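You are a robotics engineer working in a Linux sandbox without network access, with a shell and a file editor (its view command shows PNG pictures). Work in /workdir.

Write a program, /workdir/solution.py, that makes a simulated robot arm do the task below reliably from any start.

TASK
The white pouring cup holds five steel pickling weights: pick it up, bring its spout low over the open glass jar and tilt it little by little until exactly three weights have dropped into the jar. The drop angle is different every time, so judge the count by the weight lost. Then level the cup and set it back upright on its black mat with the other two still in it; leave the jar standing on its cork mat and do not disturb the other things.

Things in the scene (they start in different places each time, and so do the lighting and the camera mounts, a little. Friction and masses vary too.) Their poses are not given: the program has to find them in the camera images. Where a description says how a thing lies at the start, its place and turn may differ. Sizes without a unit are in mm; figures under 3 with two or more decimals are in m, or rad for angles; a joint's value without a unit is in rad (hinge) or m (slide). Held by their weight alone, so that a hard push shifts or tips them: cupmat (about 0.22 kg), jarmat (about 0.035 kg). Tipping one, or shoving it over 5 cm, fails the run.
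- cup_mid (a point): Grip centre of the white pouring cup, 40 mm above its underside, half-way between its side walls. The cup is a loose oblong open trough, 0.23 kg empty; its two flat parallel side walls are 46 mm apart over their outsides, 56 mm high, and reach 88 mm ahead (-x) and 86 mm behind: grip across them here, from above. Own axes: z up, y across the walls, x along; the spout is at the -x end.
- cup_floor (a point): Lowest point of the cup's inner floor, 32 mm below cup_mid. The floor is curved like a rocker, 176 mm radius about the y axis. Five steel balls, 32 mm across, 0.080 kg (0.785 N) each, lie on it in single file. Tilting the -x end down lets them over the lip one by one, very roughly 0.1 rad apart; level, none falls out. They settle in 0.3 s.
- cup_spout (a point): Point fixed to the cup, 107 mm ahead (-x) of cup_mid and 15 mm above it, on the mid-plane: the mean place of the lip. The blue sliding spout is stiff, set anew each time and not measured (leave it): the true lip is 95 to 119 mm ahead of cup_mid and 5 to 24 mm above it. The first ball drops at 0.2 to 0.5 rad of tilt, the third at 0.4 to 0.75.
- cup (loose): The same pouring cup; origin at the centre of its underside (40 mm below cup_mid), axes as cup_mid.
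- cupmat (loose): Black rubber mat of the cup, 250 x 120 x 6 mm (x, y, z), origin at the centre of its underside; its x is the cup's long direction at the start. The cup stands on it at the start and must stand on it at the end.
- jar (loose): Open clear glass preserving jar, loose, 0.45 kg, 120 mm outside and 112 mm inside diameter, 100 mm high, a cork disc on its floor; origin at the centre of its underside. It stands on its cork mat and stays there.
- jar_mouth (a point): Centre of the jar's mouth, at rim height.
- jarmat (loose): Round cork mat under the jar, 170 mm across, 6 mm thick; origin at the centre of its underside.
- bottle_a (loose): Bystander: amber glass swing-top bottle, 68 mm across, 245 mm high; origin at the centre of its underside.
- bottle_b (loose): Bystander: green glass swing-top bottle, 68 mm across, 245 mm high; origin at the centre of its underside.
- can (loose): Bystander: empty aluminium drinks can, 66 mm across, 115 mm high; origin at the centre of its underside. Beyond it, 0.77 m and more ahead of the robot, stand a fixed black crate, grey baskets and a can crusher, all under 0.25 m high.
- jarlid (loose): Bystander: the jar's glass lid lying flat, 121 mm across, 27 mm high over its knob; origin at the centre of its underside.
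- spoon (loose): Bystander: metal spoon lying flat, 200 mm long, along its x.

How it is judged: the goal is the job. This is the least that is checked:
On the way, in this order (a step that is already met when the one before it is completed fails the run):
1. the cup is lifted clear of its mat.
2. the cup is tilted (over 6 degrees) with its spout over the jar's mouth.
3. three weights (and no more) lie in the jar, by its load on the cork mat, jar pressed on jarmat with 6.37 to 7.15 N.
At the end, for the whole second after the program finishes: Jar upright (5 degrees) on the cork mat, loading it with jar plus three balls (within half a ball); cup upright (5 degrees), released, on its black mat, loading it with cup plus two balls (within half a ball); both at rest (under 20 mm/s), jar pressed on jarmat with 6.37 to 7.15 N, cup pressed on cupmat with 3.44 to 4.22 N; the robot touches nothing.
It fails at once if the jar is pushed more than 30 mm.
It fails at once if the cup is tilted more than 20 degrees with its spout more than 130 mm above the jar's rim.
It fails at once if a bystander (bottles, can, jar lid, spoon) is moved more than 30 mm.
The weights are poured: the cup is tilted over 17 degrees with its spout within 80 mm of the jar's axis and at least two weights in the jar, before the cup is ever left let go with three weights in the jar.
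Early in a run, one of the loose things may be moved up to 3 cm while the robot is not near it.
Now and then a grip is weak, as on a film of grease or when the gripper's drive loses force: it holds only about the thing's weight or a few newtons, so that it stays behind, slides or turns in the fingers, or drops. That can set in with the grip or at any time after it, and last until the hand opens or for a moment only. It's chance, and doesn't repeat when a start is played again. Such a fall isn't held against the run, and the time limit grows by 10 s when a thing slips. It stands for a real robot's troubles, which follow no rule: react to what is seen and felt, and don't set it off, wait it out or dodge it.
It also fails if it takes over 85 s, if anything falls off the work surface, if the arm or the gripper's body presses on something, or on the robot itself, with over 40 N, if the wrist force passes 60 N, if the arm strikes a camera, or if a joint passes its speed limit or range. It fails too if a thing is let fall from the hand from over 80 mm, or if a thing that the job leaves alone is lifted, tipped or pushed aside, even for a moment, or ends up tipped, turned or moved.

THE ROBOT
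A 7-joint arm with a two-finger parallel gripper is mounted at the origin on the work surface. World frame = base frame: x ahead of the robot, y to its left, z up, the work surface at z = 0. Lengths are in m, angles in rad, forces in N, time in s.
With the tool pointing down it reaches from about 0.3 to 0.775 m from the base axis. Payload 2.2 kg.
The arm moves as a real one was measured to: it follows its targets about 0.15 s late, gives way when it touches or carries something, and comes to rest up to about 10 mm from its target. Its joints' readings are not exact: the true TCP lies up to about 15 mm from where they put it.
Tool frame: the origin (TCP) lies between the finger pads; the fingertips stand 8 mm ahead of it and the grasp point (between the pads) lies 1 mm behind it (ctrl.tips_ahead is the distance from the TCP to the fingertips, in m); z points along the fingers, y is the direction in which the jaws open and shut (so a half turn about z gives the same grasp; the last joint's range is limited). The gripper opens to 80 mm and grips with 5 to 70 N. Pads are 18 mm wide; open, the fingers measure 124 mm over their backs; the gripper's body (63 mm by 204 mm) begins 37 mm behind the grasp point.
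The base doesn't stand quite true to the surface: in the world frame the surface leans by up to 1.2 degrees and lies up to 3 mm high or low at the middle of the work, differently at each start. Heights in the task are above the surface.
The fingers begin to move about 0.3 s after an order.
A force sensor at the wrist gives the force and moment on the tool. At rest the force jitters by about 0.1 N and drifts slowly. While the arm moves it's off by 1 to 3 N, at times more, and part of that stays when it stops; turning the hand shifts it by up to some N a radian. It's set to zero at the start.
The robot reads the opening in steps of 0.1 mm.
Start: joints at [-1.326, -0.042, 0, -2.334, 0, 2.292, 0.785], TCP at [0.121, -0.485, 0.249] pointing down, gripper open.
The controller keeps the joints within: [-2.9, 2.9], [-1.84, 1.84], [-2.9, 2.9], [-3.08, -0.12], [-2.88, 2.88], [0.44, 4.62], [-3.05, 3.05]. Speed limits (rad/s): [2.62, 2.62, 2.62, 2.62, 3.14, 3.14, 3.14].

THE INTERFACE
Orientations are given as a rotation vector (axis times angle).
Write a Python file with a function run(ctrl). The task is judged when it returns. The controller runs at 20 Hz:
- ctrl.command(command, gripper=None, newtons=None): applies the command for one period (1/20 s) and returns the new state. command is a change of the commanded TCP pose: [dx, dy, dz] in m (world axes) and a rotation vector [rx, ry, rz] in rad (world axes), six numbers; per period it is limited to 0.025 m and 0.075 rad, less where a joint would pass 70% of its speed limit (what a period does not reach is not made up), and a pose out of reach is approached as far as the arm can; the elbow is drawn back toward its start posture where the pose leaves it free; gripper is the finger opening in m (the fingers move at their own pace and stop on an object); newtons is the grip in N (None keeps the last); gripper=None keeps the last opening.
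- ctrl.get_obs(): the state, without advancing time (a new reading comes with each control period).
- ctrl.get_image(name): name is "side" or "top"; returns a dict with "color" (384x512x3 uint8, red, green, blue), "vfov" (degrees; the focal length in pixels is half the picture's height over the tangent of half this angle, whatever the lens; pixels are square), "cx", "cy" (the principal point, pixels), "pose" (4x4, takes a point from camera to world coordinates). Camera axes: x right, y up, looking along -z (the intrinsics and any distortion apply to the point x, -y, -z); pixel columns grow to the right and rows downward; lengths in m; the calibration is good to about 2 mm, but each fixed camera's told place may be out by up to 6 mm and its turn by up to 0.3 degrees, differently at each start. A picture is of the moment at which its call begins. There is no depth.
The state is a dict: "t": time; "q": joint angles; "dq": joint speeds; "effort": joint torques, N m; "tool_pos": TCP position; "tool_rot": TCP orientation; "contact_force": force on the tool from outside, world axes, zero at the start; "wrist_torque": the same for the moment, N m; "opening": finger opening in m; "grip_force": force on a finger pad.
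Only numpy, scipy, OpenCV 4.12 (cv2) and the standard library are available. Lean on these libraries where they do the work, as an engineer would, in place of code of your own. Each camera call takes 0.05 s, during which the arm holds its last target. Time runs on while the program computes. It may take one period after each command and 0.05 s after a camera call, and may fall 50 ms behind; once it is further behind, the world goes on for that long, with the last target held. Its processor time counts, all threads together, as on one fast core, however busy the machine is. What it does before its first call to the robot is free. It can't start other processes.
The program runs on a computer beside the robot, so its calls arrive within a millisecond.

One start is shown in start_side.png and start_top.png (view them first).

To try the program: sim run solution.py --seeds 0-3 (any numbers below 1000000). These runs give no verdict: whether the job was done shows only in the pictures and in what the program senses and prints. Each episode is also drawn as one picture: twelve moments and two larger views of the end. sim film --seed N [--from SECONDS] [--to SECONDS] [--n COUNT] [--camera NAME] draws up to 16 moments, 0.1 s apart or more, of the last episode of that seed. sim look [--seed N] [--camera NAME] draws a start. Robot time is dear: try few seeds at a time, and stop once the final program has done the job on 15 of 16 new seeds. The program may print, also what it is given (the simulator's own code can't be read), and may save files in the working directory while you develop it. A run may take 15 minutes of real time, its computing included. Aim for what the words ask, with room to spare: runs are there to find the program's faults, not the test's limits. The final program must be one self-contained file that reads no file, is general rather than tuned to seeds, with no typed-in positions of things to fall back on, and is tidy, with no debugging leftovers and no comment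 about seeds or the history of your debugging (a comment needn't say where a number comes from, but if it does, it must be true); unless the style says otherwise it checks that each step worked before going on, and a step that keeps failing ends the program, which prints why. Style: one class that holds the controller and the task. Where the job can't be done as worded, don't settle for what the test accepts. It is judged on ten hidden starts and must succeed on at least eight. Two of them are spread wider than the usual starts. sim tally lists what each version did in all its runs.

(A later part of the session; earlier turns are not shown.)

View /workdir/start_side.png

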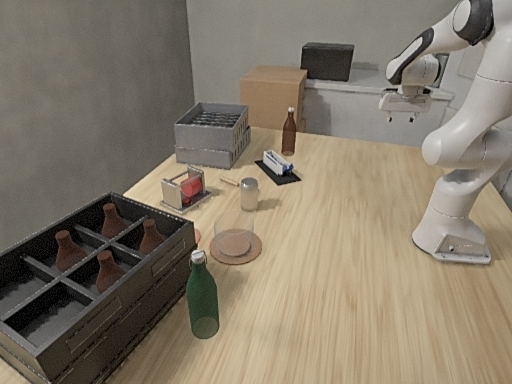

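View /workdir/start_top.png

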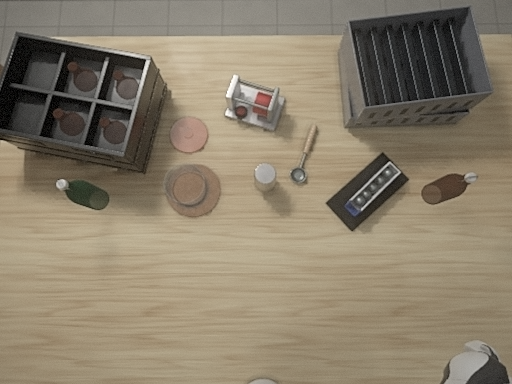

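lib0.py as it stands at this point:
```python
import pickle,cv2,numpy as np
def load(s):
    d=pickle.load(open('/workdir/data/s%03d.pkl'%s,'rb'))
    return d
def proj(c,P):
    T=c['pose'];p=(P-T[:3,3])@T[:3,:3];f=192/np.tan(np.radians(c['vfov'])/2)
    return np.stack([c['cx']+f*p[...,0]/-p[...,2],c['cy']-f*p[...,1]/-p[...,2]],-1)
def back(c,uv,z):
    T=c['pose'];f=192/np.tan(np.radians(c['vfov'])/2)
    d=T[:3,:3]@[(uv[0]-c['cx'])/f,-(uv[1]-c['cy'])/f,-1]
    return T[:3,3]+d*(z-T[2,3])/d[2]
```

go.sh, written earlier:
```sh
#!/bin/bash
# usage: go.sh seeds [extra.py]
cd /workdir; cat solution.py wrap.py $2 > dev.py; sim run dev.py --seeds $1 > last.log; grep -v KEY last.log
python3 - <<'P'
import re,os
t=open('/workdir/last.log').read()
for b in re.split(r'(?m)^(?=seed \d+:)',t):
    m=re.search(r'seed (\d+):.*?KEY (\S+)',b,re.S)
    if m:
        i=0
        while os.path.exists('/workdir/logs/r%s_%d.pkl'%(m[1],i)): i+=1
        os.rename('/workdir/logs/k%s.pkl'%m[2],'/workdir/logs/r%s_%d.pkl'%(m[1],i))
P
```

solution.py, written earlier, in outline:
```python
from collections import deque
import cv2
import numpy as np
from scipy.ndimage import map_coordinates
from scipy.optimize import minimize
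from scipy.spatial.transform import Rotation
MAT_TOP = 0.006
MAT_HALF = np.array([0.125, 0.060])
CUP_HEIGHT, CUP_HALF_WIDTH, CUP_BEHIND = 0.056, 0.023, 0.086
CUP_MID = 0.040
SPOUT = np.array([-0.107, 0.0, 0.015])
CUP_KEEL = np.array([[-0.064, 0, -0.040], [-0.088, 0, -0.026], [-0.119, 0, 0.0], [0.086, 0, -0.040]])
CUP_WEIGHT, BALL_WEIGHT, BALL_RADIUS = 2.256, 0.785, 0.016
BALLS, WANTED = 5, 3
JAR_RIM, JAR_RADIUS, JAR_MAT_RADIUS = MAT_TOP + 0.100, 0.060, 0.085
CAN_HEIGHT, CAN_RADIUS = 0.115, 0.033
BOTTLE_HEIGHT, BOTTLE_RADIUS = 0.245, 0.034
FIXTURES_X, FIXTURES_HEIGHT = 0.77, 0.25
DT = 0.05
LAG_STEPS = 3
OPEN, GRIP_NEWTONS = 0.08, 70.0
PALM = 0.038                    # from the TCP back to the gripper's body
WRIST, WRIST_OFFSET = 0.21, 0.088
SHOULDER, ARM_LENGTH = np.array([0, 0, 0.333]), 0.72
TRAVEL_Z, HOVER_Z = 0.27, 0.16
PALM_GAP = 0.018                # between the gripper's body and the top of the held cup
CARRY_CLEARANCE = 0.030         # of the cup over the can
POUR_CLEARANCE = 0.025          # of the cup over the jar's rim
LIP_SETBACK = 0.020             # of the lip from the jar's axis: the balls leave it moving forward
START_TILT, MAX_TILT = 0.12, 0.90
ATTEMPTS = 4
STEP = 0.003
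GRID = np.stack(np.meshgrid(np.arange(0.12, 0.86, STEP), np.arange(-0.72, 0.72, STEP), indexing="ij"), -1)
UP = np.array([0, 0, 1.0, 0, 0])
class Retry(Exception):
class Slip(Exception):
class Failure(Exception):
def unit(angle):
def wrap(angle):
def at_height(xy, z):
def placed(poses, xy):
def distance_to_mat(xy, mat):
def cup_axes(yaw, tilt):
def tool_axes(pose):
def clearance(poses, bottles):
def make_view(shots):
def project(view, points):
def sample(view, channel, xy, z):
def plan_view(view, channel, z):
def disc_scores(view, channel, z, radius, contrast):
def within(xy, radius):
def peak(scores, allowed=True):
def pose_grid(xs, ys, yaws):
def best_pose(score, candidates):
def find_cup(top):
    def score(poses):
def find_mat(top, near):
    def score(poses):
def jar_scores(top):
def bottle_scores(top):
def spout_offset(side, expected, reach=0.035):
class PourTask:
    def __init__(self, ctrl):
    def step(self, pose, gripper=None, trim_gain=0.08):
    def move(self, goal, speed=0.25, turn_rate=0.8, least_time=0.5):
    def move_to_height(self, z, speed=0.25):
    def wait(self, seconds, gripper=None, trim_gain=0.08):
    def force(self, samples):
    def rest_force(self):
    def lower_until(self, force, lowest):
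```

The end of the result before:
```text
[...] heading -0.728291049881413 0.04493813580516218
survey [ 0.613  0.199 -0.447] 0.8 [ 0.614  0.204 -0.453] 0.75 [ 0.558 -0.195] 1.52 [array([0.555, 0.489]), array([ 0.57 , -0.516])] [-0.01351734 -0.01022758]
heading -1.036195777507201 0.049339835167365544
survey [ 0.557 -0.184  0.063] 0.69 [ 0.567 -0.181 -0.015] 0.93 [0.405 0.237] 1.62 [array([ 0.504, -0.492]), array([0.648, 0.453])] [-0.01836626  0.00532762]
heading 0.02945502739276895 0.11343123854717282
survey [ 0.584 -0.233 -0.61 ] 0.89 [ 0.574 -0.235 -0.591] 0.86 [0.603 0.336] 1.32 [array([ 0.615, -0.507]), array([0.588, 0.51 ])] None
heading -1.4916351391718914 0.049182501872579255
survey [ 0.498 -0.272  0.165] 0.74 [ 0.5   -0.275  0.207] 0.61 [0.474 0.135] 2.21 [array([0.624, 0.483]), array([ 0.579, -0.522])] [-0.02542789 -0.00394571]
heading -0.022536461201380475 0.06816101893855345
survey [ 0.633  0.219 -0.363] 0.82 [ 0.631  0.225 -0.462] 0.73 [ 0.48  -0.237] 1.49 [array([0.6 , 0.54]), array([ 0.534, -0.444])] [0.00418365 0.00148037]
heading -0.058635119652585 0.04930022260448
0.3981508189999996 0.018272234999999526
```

```bash
cd /workdir; cat > t7.py <<'E'
from lib0 import load
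from solution import *
ims=[]
for k in range(22):
    d=load(k);top=make_view(d['top']);side=make_view(d['side'][:2]);c,_=find_cup(top)
    P=np.r_[c[:2],.046]+cup_axes(c[2],0.).apply(SPOUT);u=tuple(project(side,P))
    p=cv2.getRectSubPix(side['blue'],(41,41),u);col=cv2.getRectSubPix(d['side'][0]['color'][...,::-1].copy(),(41,41),u)
    print(k,round(float(p.max()),2),[(int((p>t).sum())) for t in(0,.1,.25)],end='; ')
    ims.append(cv2.resize(np.hstack([col,cv2.cvtColor(np.clip(128+p*250,0,255).astype(np.uint8),8)]),None,fx=4,fy=4,interpolation=0))
ims+=[ims[0]*0]*3
cv2.imwrite('/tmp/a.png',np.vstack([np.hstack(ims[i:i+5]) for i in range(0,25,5)]))
E
python3 t7.py; ./go.sh 4-7 | cut -c1-200
```

View /tmp/a.png

```text
0 0.97 [243, 154, 107]; 1 0.88 [95, 55, 35]; 2 0.87 [281, 183, 137]; 3 0.82 [110, 75, 55]; 4 0.47 [193, 116, 29]; 5 0.86 [146, 85, 58]; 6 1.37 [147, 112, 79]; 7 0.3 [84, 27, 3]; 8 0.25 [63, 32, 0]; 9 0.4 [67, 40, 17]; 10 0.4 [151, 100, 47]; 11 0.24 [69, 36, 0]; 12 0.79 [53, 33, 11]; 13 0.89 [155, 94, 68]; 14 1.28 [84, 63, 49]; 15 1.27 [46, 30, 21]; 16 1.27 [49, 31, 19]; 17 0.87 [253, 151, 95]; 18 1.05 [55, 41, 30]; 19 0.55 [49, 25, 9]; 20 1.13 [43, 26, 14]; 21 0.96 [219, 147, 96]; seed 4: stopped at 85.00 s: out of time (85.0 s, 1.36 s of it while the program computed)
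  peaks (forces smoothed over 0.04 s; joint_speed as a share of its limit): {'wrist_N': 9.17, 'joint_speed': 0.33}
  printed:
    survey [ 0.488  0.206 -0.737] 0.75 [ 0.481  0.201 -0.724] 0.89 [ 0.567 -0.21 ] 1.75 [array([ 0.576, -0.498]), array([0.558, 0.468])] [ 0.00829723 -0.01102659]
    moved? None [ 0.00829723 -0.01102659]
    4.1 s: the cup has been moved
    survey [ 0.488  0.206 -0.738] 0.76 [ 0.481  0.201 -0.722] 0.9 [ 0.567 -0.21 ] 1.62 [array([ 0.576, -0.498]), array([0.558, 0.468])] None
    moved? None None
    touch 0.03337941565339595
    moved? [ 0.01193753 -0.01282179] None
    16.4 s: the cup has been moved
    survey [ 0.488  0.206 -0.738] 0.77 [ 0.481  0.201 -0.721] 0.9 [ 0.567 -0.21 ] 1.61 [array([ 0.576, -0.498]), array([0.558, 0.468])] None
    moved? None None
    touch 0.0334621752363499
    moved? [ 0.01241116 -0.013342  ] None
    29.1 s: the cup has been moved
    survey [ 0.488  0.206 -0.738] 0.76 [ 0.481  0.201 -0.72 ] 0.9 [ 0.567 -0.21 ] 1.62 [array([ 0.576, -0.498]), array([0.558, 0.468])] None
    moved? None None
    touch 0.033463260544974144
    moved? [ 0.01165727 -0.01406912] None
    41.8 s: the cup has been moved
    survey [ 0.488  0.206 -0.737] 0.76 [ 0.481  0.201 -0.723] 0.9 [ 0.567 -0.21 ] 1.62 [array([ 0.576, -0.498]), array([0.558, 0.468])] None
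    moved? None None
    touch 0.033473266979795045
    moved? None None
    jar again [0. 0.] 1.622894525527954
    load 6.01342703047512
    heading -1.1547056520109382 0.0498114773888119
    spout None
    drop t 71.01 tilt 0.540
    lost 2.21
    drop t 75.96 tilt 0.675
    lost 1.07
    total 2.93 3
seed 5: ran (42.83 s, 0.68 s of it while the program computed)
  peaks (forces smoothed over 0.04 s; joint_speed as a share of its limit): {'wrist_N': 15.17, 'joint_speed': 0.25}
  printed:
    survey [ 0.576 -0.085  0.21 ] 0.72 [ 0.568 -0.09   0.225] 0.89 [0.6   0.129] 1.21 [array([0.579, 0.486]), array([ 0.618, -0.495])] [-0.0166582   0.00959109]
    moved? [-0.01689324  0.00932801] [-0.0166582   0.00959109]
    touch 0.027537654246682267
    moved? [-0.0166582   0.00959109] [-0.0166582   0.00959109]
    jar again [0. 0.] 1.288922667503357
    load 6.191485090237112
    heading 1.5117761600200073 0.05463415499533778
    spout None
    drop t 24.02 tilt 0.489
    lost 1.84
    drop t 28.43 tilt 0.605
    lost 1.03
    total 3.07 3
    down 0.04494646924526201 0.045537654246682255
    survey [ 0.562 -0.083  0.199] 0.66 [ 0.568 -0.09   0.225] 0.89 [0.6   0.129] 1.22 [array([0.579, 0.486]), array([ 0.618, -0.495])] [-0.01567397  0.00850681]
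    Done
seed 6: ran (43.5 s, 0.75 s of it while the program computed)
  peaks (forces smoothed over 0.04 s; joint_speed as a share of its limit): {'wrist_N': 11.3, 'joint_speed': 0.3}
  printed:
    survey [ 0.534  0.145 -0.265] 0.74 [ 0.543  0.152 -0.168] 0.7 [ 0.477 -0.171] 1.85 [array([ 0.609, -0.492]), array([0.651, 0.48 ])] [-0.01228956 -0.00397484]
    moved? [-0.0123362  -0.00392516] [-0.01228956 -0.00397484]
    touch 0.03368127722270362
    moved? [-0.01250423 -0.00414203] [-0.01228956 -0.00397484]
    jar again [0. 0.] 1.7409610748291016
    load 5.956406336669808
    heading -0.04421868298246445 0.06530058328979163
    spout [-0.01217419 -0.00644516]
    drop t 23.48 tilt 0.447
    lost 0.96
    drop t 26.63 tilt 0.519
    lost 0.90
    drop t 29.28 tilt 0.573
    lost 1.18
    total 3.15 3
    down 0.04703224596785493 0.05168127722270362
    survey [ 0.539  0.152 -0.172] 0.6 [ 0.543  0.152 -0.168] 0.72 [ 0.477 -0.171] 1.55 [array([ 0.609, -0.492]), array([0.651, 0.48 ])] [-0.01293405 -0.00312644]
    Done
seed 7: ran (40.68 s, 0.68 s of it while the program computed)
  peaks (forces smoothed over 0.04 s; joint_speed as a share of its limit): {'wrist_N': 8.3, 'joint_speed': 0.38}
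  printed:
    survey [ 0.572 -0.119 -0.505] 0.93 [ 0.574 -0.116 -0.456] 0.89 [0.603 0.342] 1.15 [array([0.597, 0.513]), array([ 0.615, -0.513])] None
    moved? None None
    touch 0.029272252577162296
    moved? None None
    jar again [0. 0.] 1.1439354419708252
    load 6.173899010885618
    heading -1.4840744865347144 0.048270700898447906
    spout [ 0.00093987 -0.00360285]
    drop t 21.80 tilt 0.378
    lost 2.01
    drop t 26.45 tilt 0.502
    lost 0.94
    total 3.09 3
    down 0.04364304551869583 0.04727225257716229
    survey [ 0.57  -0.111 -0.456] 0.85 [ 0.574 -0.116 -0.46 ] 0.89 [0.603 0.345] 1.04 [array([0.597, 0.513]), array([ 0.615, -0.513])] [-0.01378893 -0.00146691]
    Done
seed 4 drawn, picture: /workdir/pics/film_28_4.png
seed 5 drawn, picture: /workdir/pics/film_28_5.png
seed 6 drawn, picture: /workdir/pics/film_28_6.png
seed 7 drawn, picture: /workdir/pics/film_28_7.png
4 run
```

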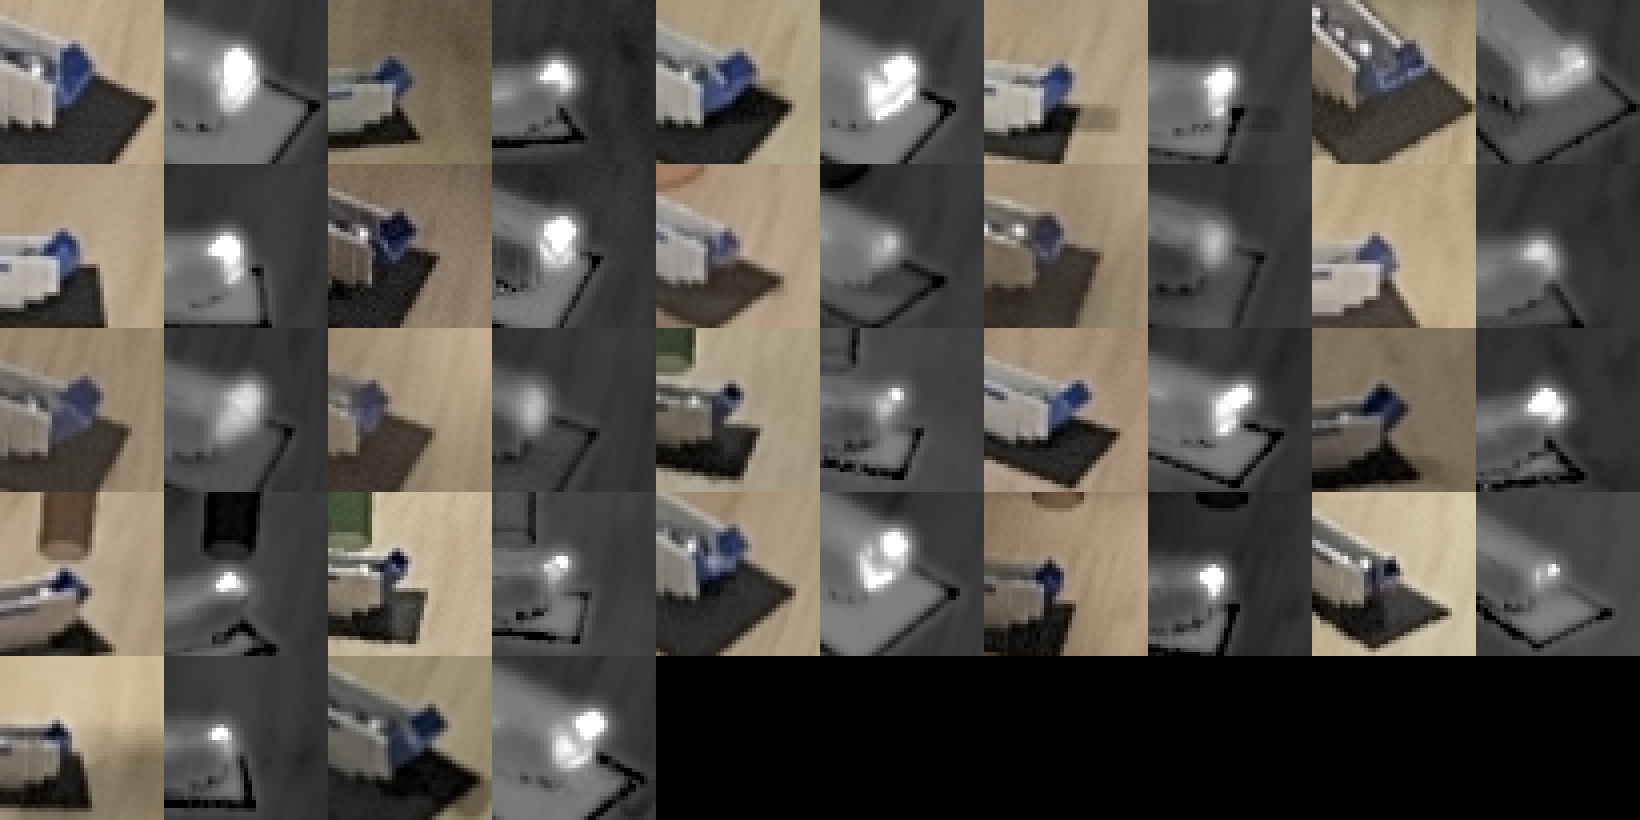

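View /workdir/pics/film_28_7.png

View /workdir/pics/film_28_5.png

```bash
cd /workdir; python3 plot.py logs/r5_0.pkl /tmp/a.png; sim tally
```

View /tmp/a.png

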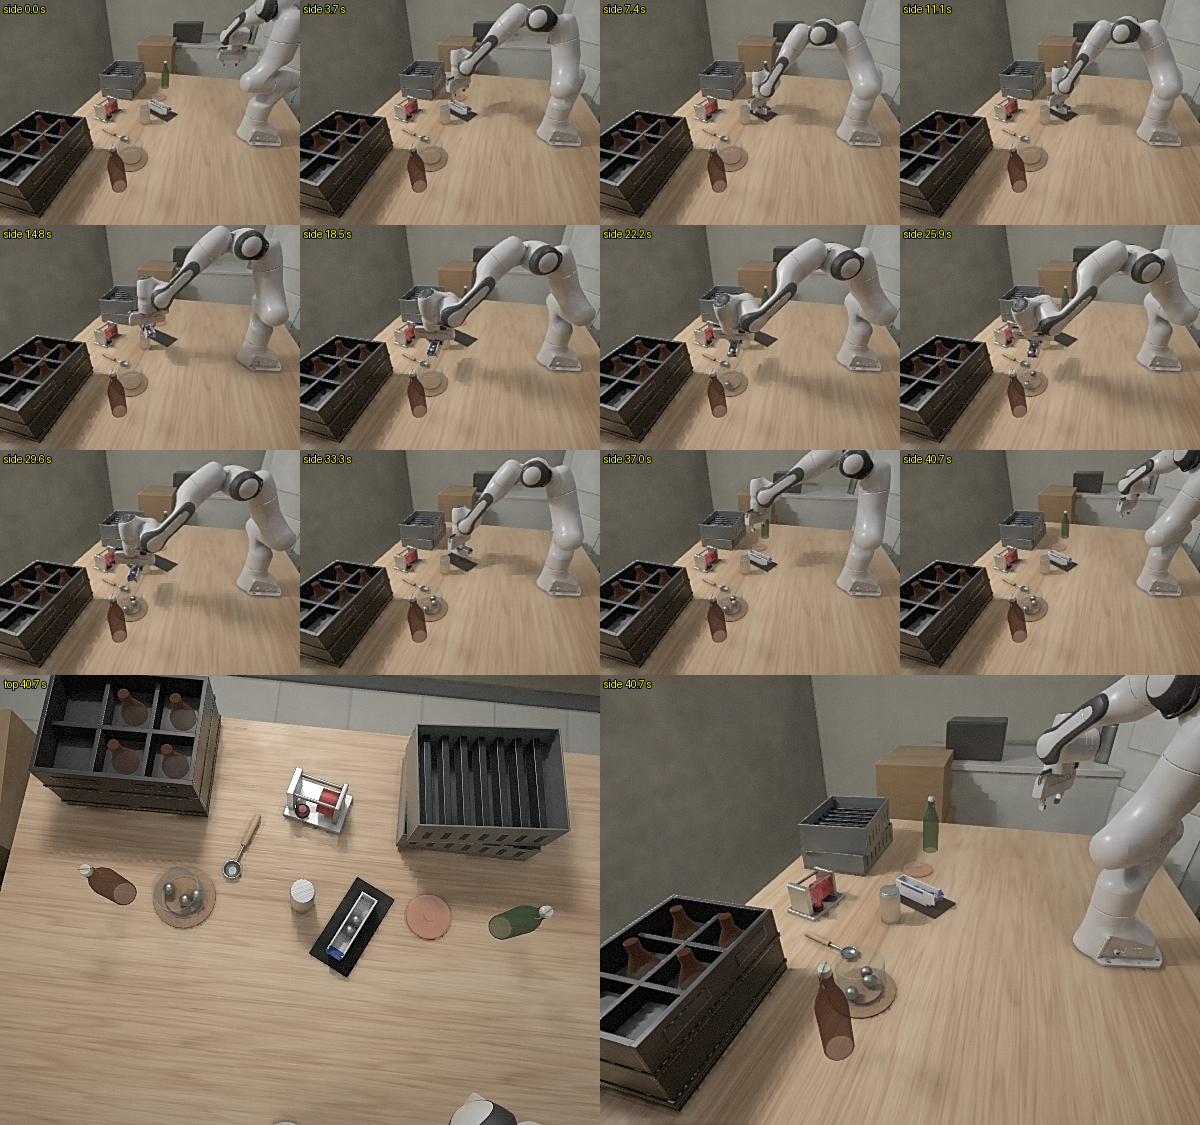

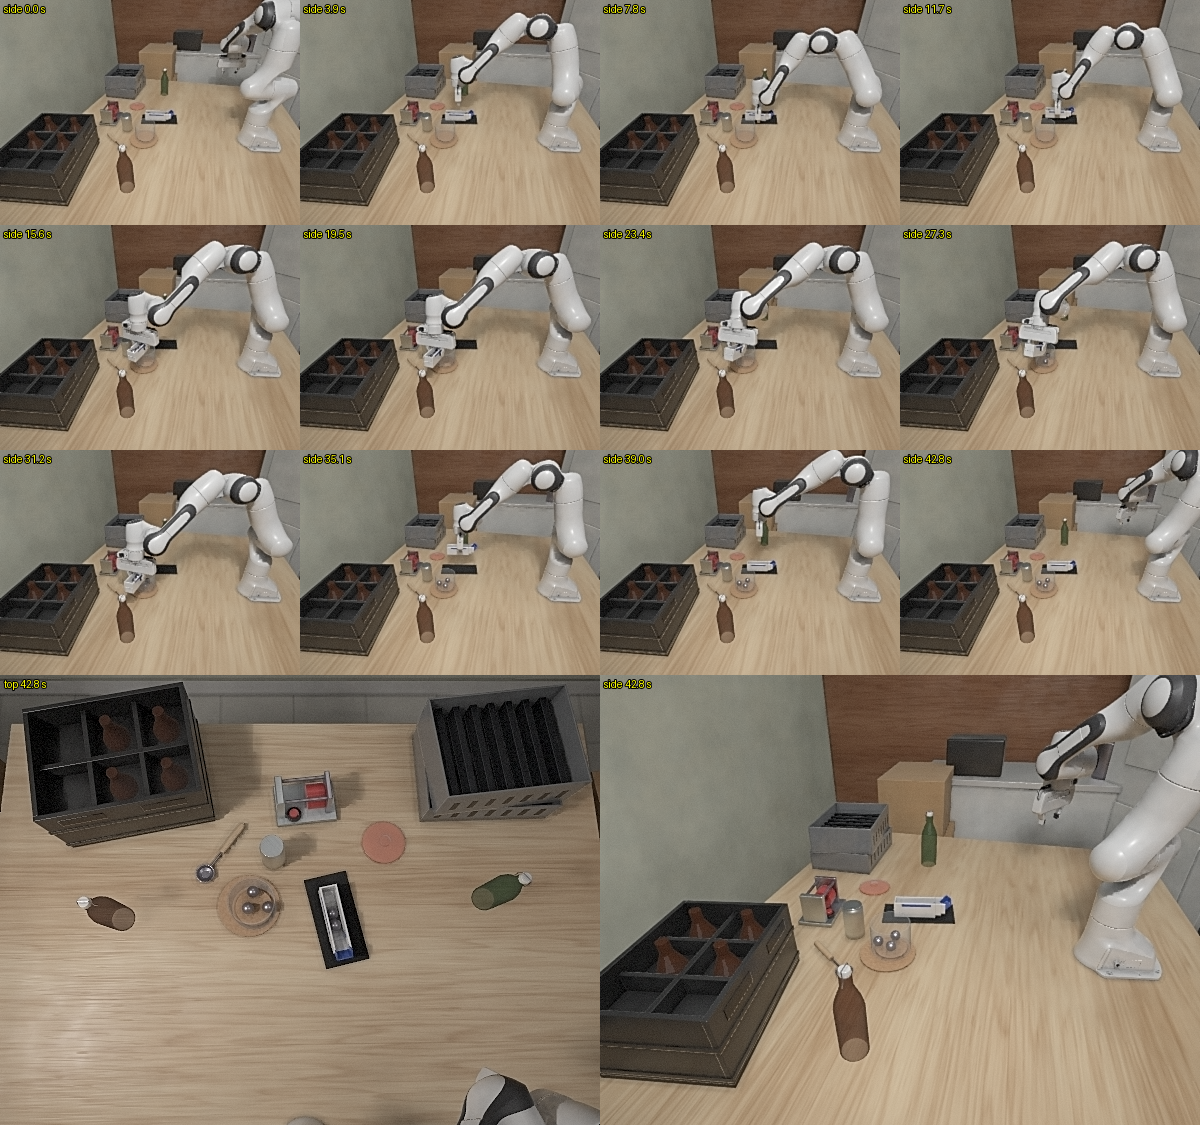

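```text
version 1, cap.py: 2 runs, on seeds 0-1; peak wrist force 0 N, highest fall 0 mm, largest shift of a thing to be left alone 0 mm
version 2, cap.py: 20 runs, on seeds 2-21; peak wrist force 0 N, highest fall 0 mm, largest shift of a thing to be left alone 0 mm
version 3, ex.py: 2 runs, on seeds 2-3; peak wrist force 10 N, highest fall 108 mm, largest shift of a thing to be left alone 432 mm
version 4, dev.py: 4 runs, on seeds 4-7; peak wrist force 15 N, highest fall 137 mm, largest shift of a thing to be left alone 492 mm
The program as it stands hasn't run.
```

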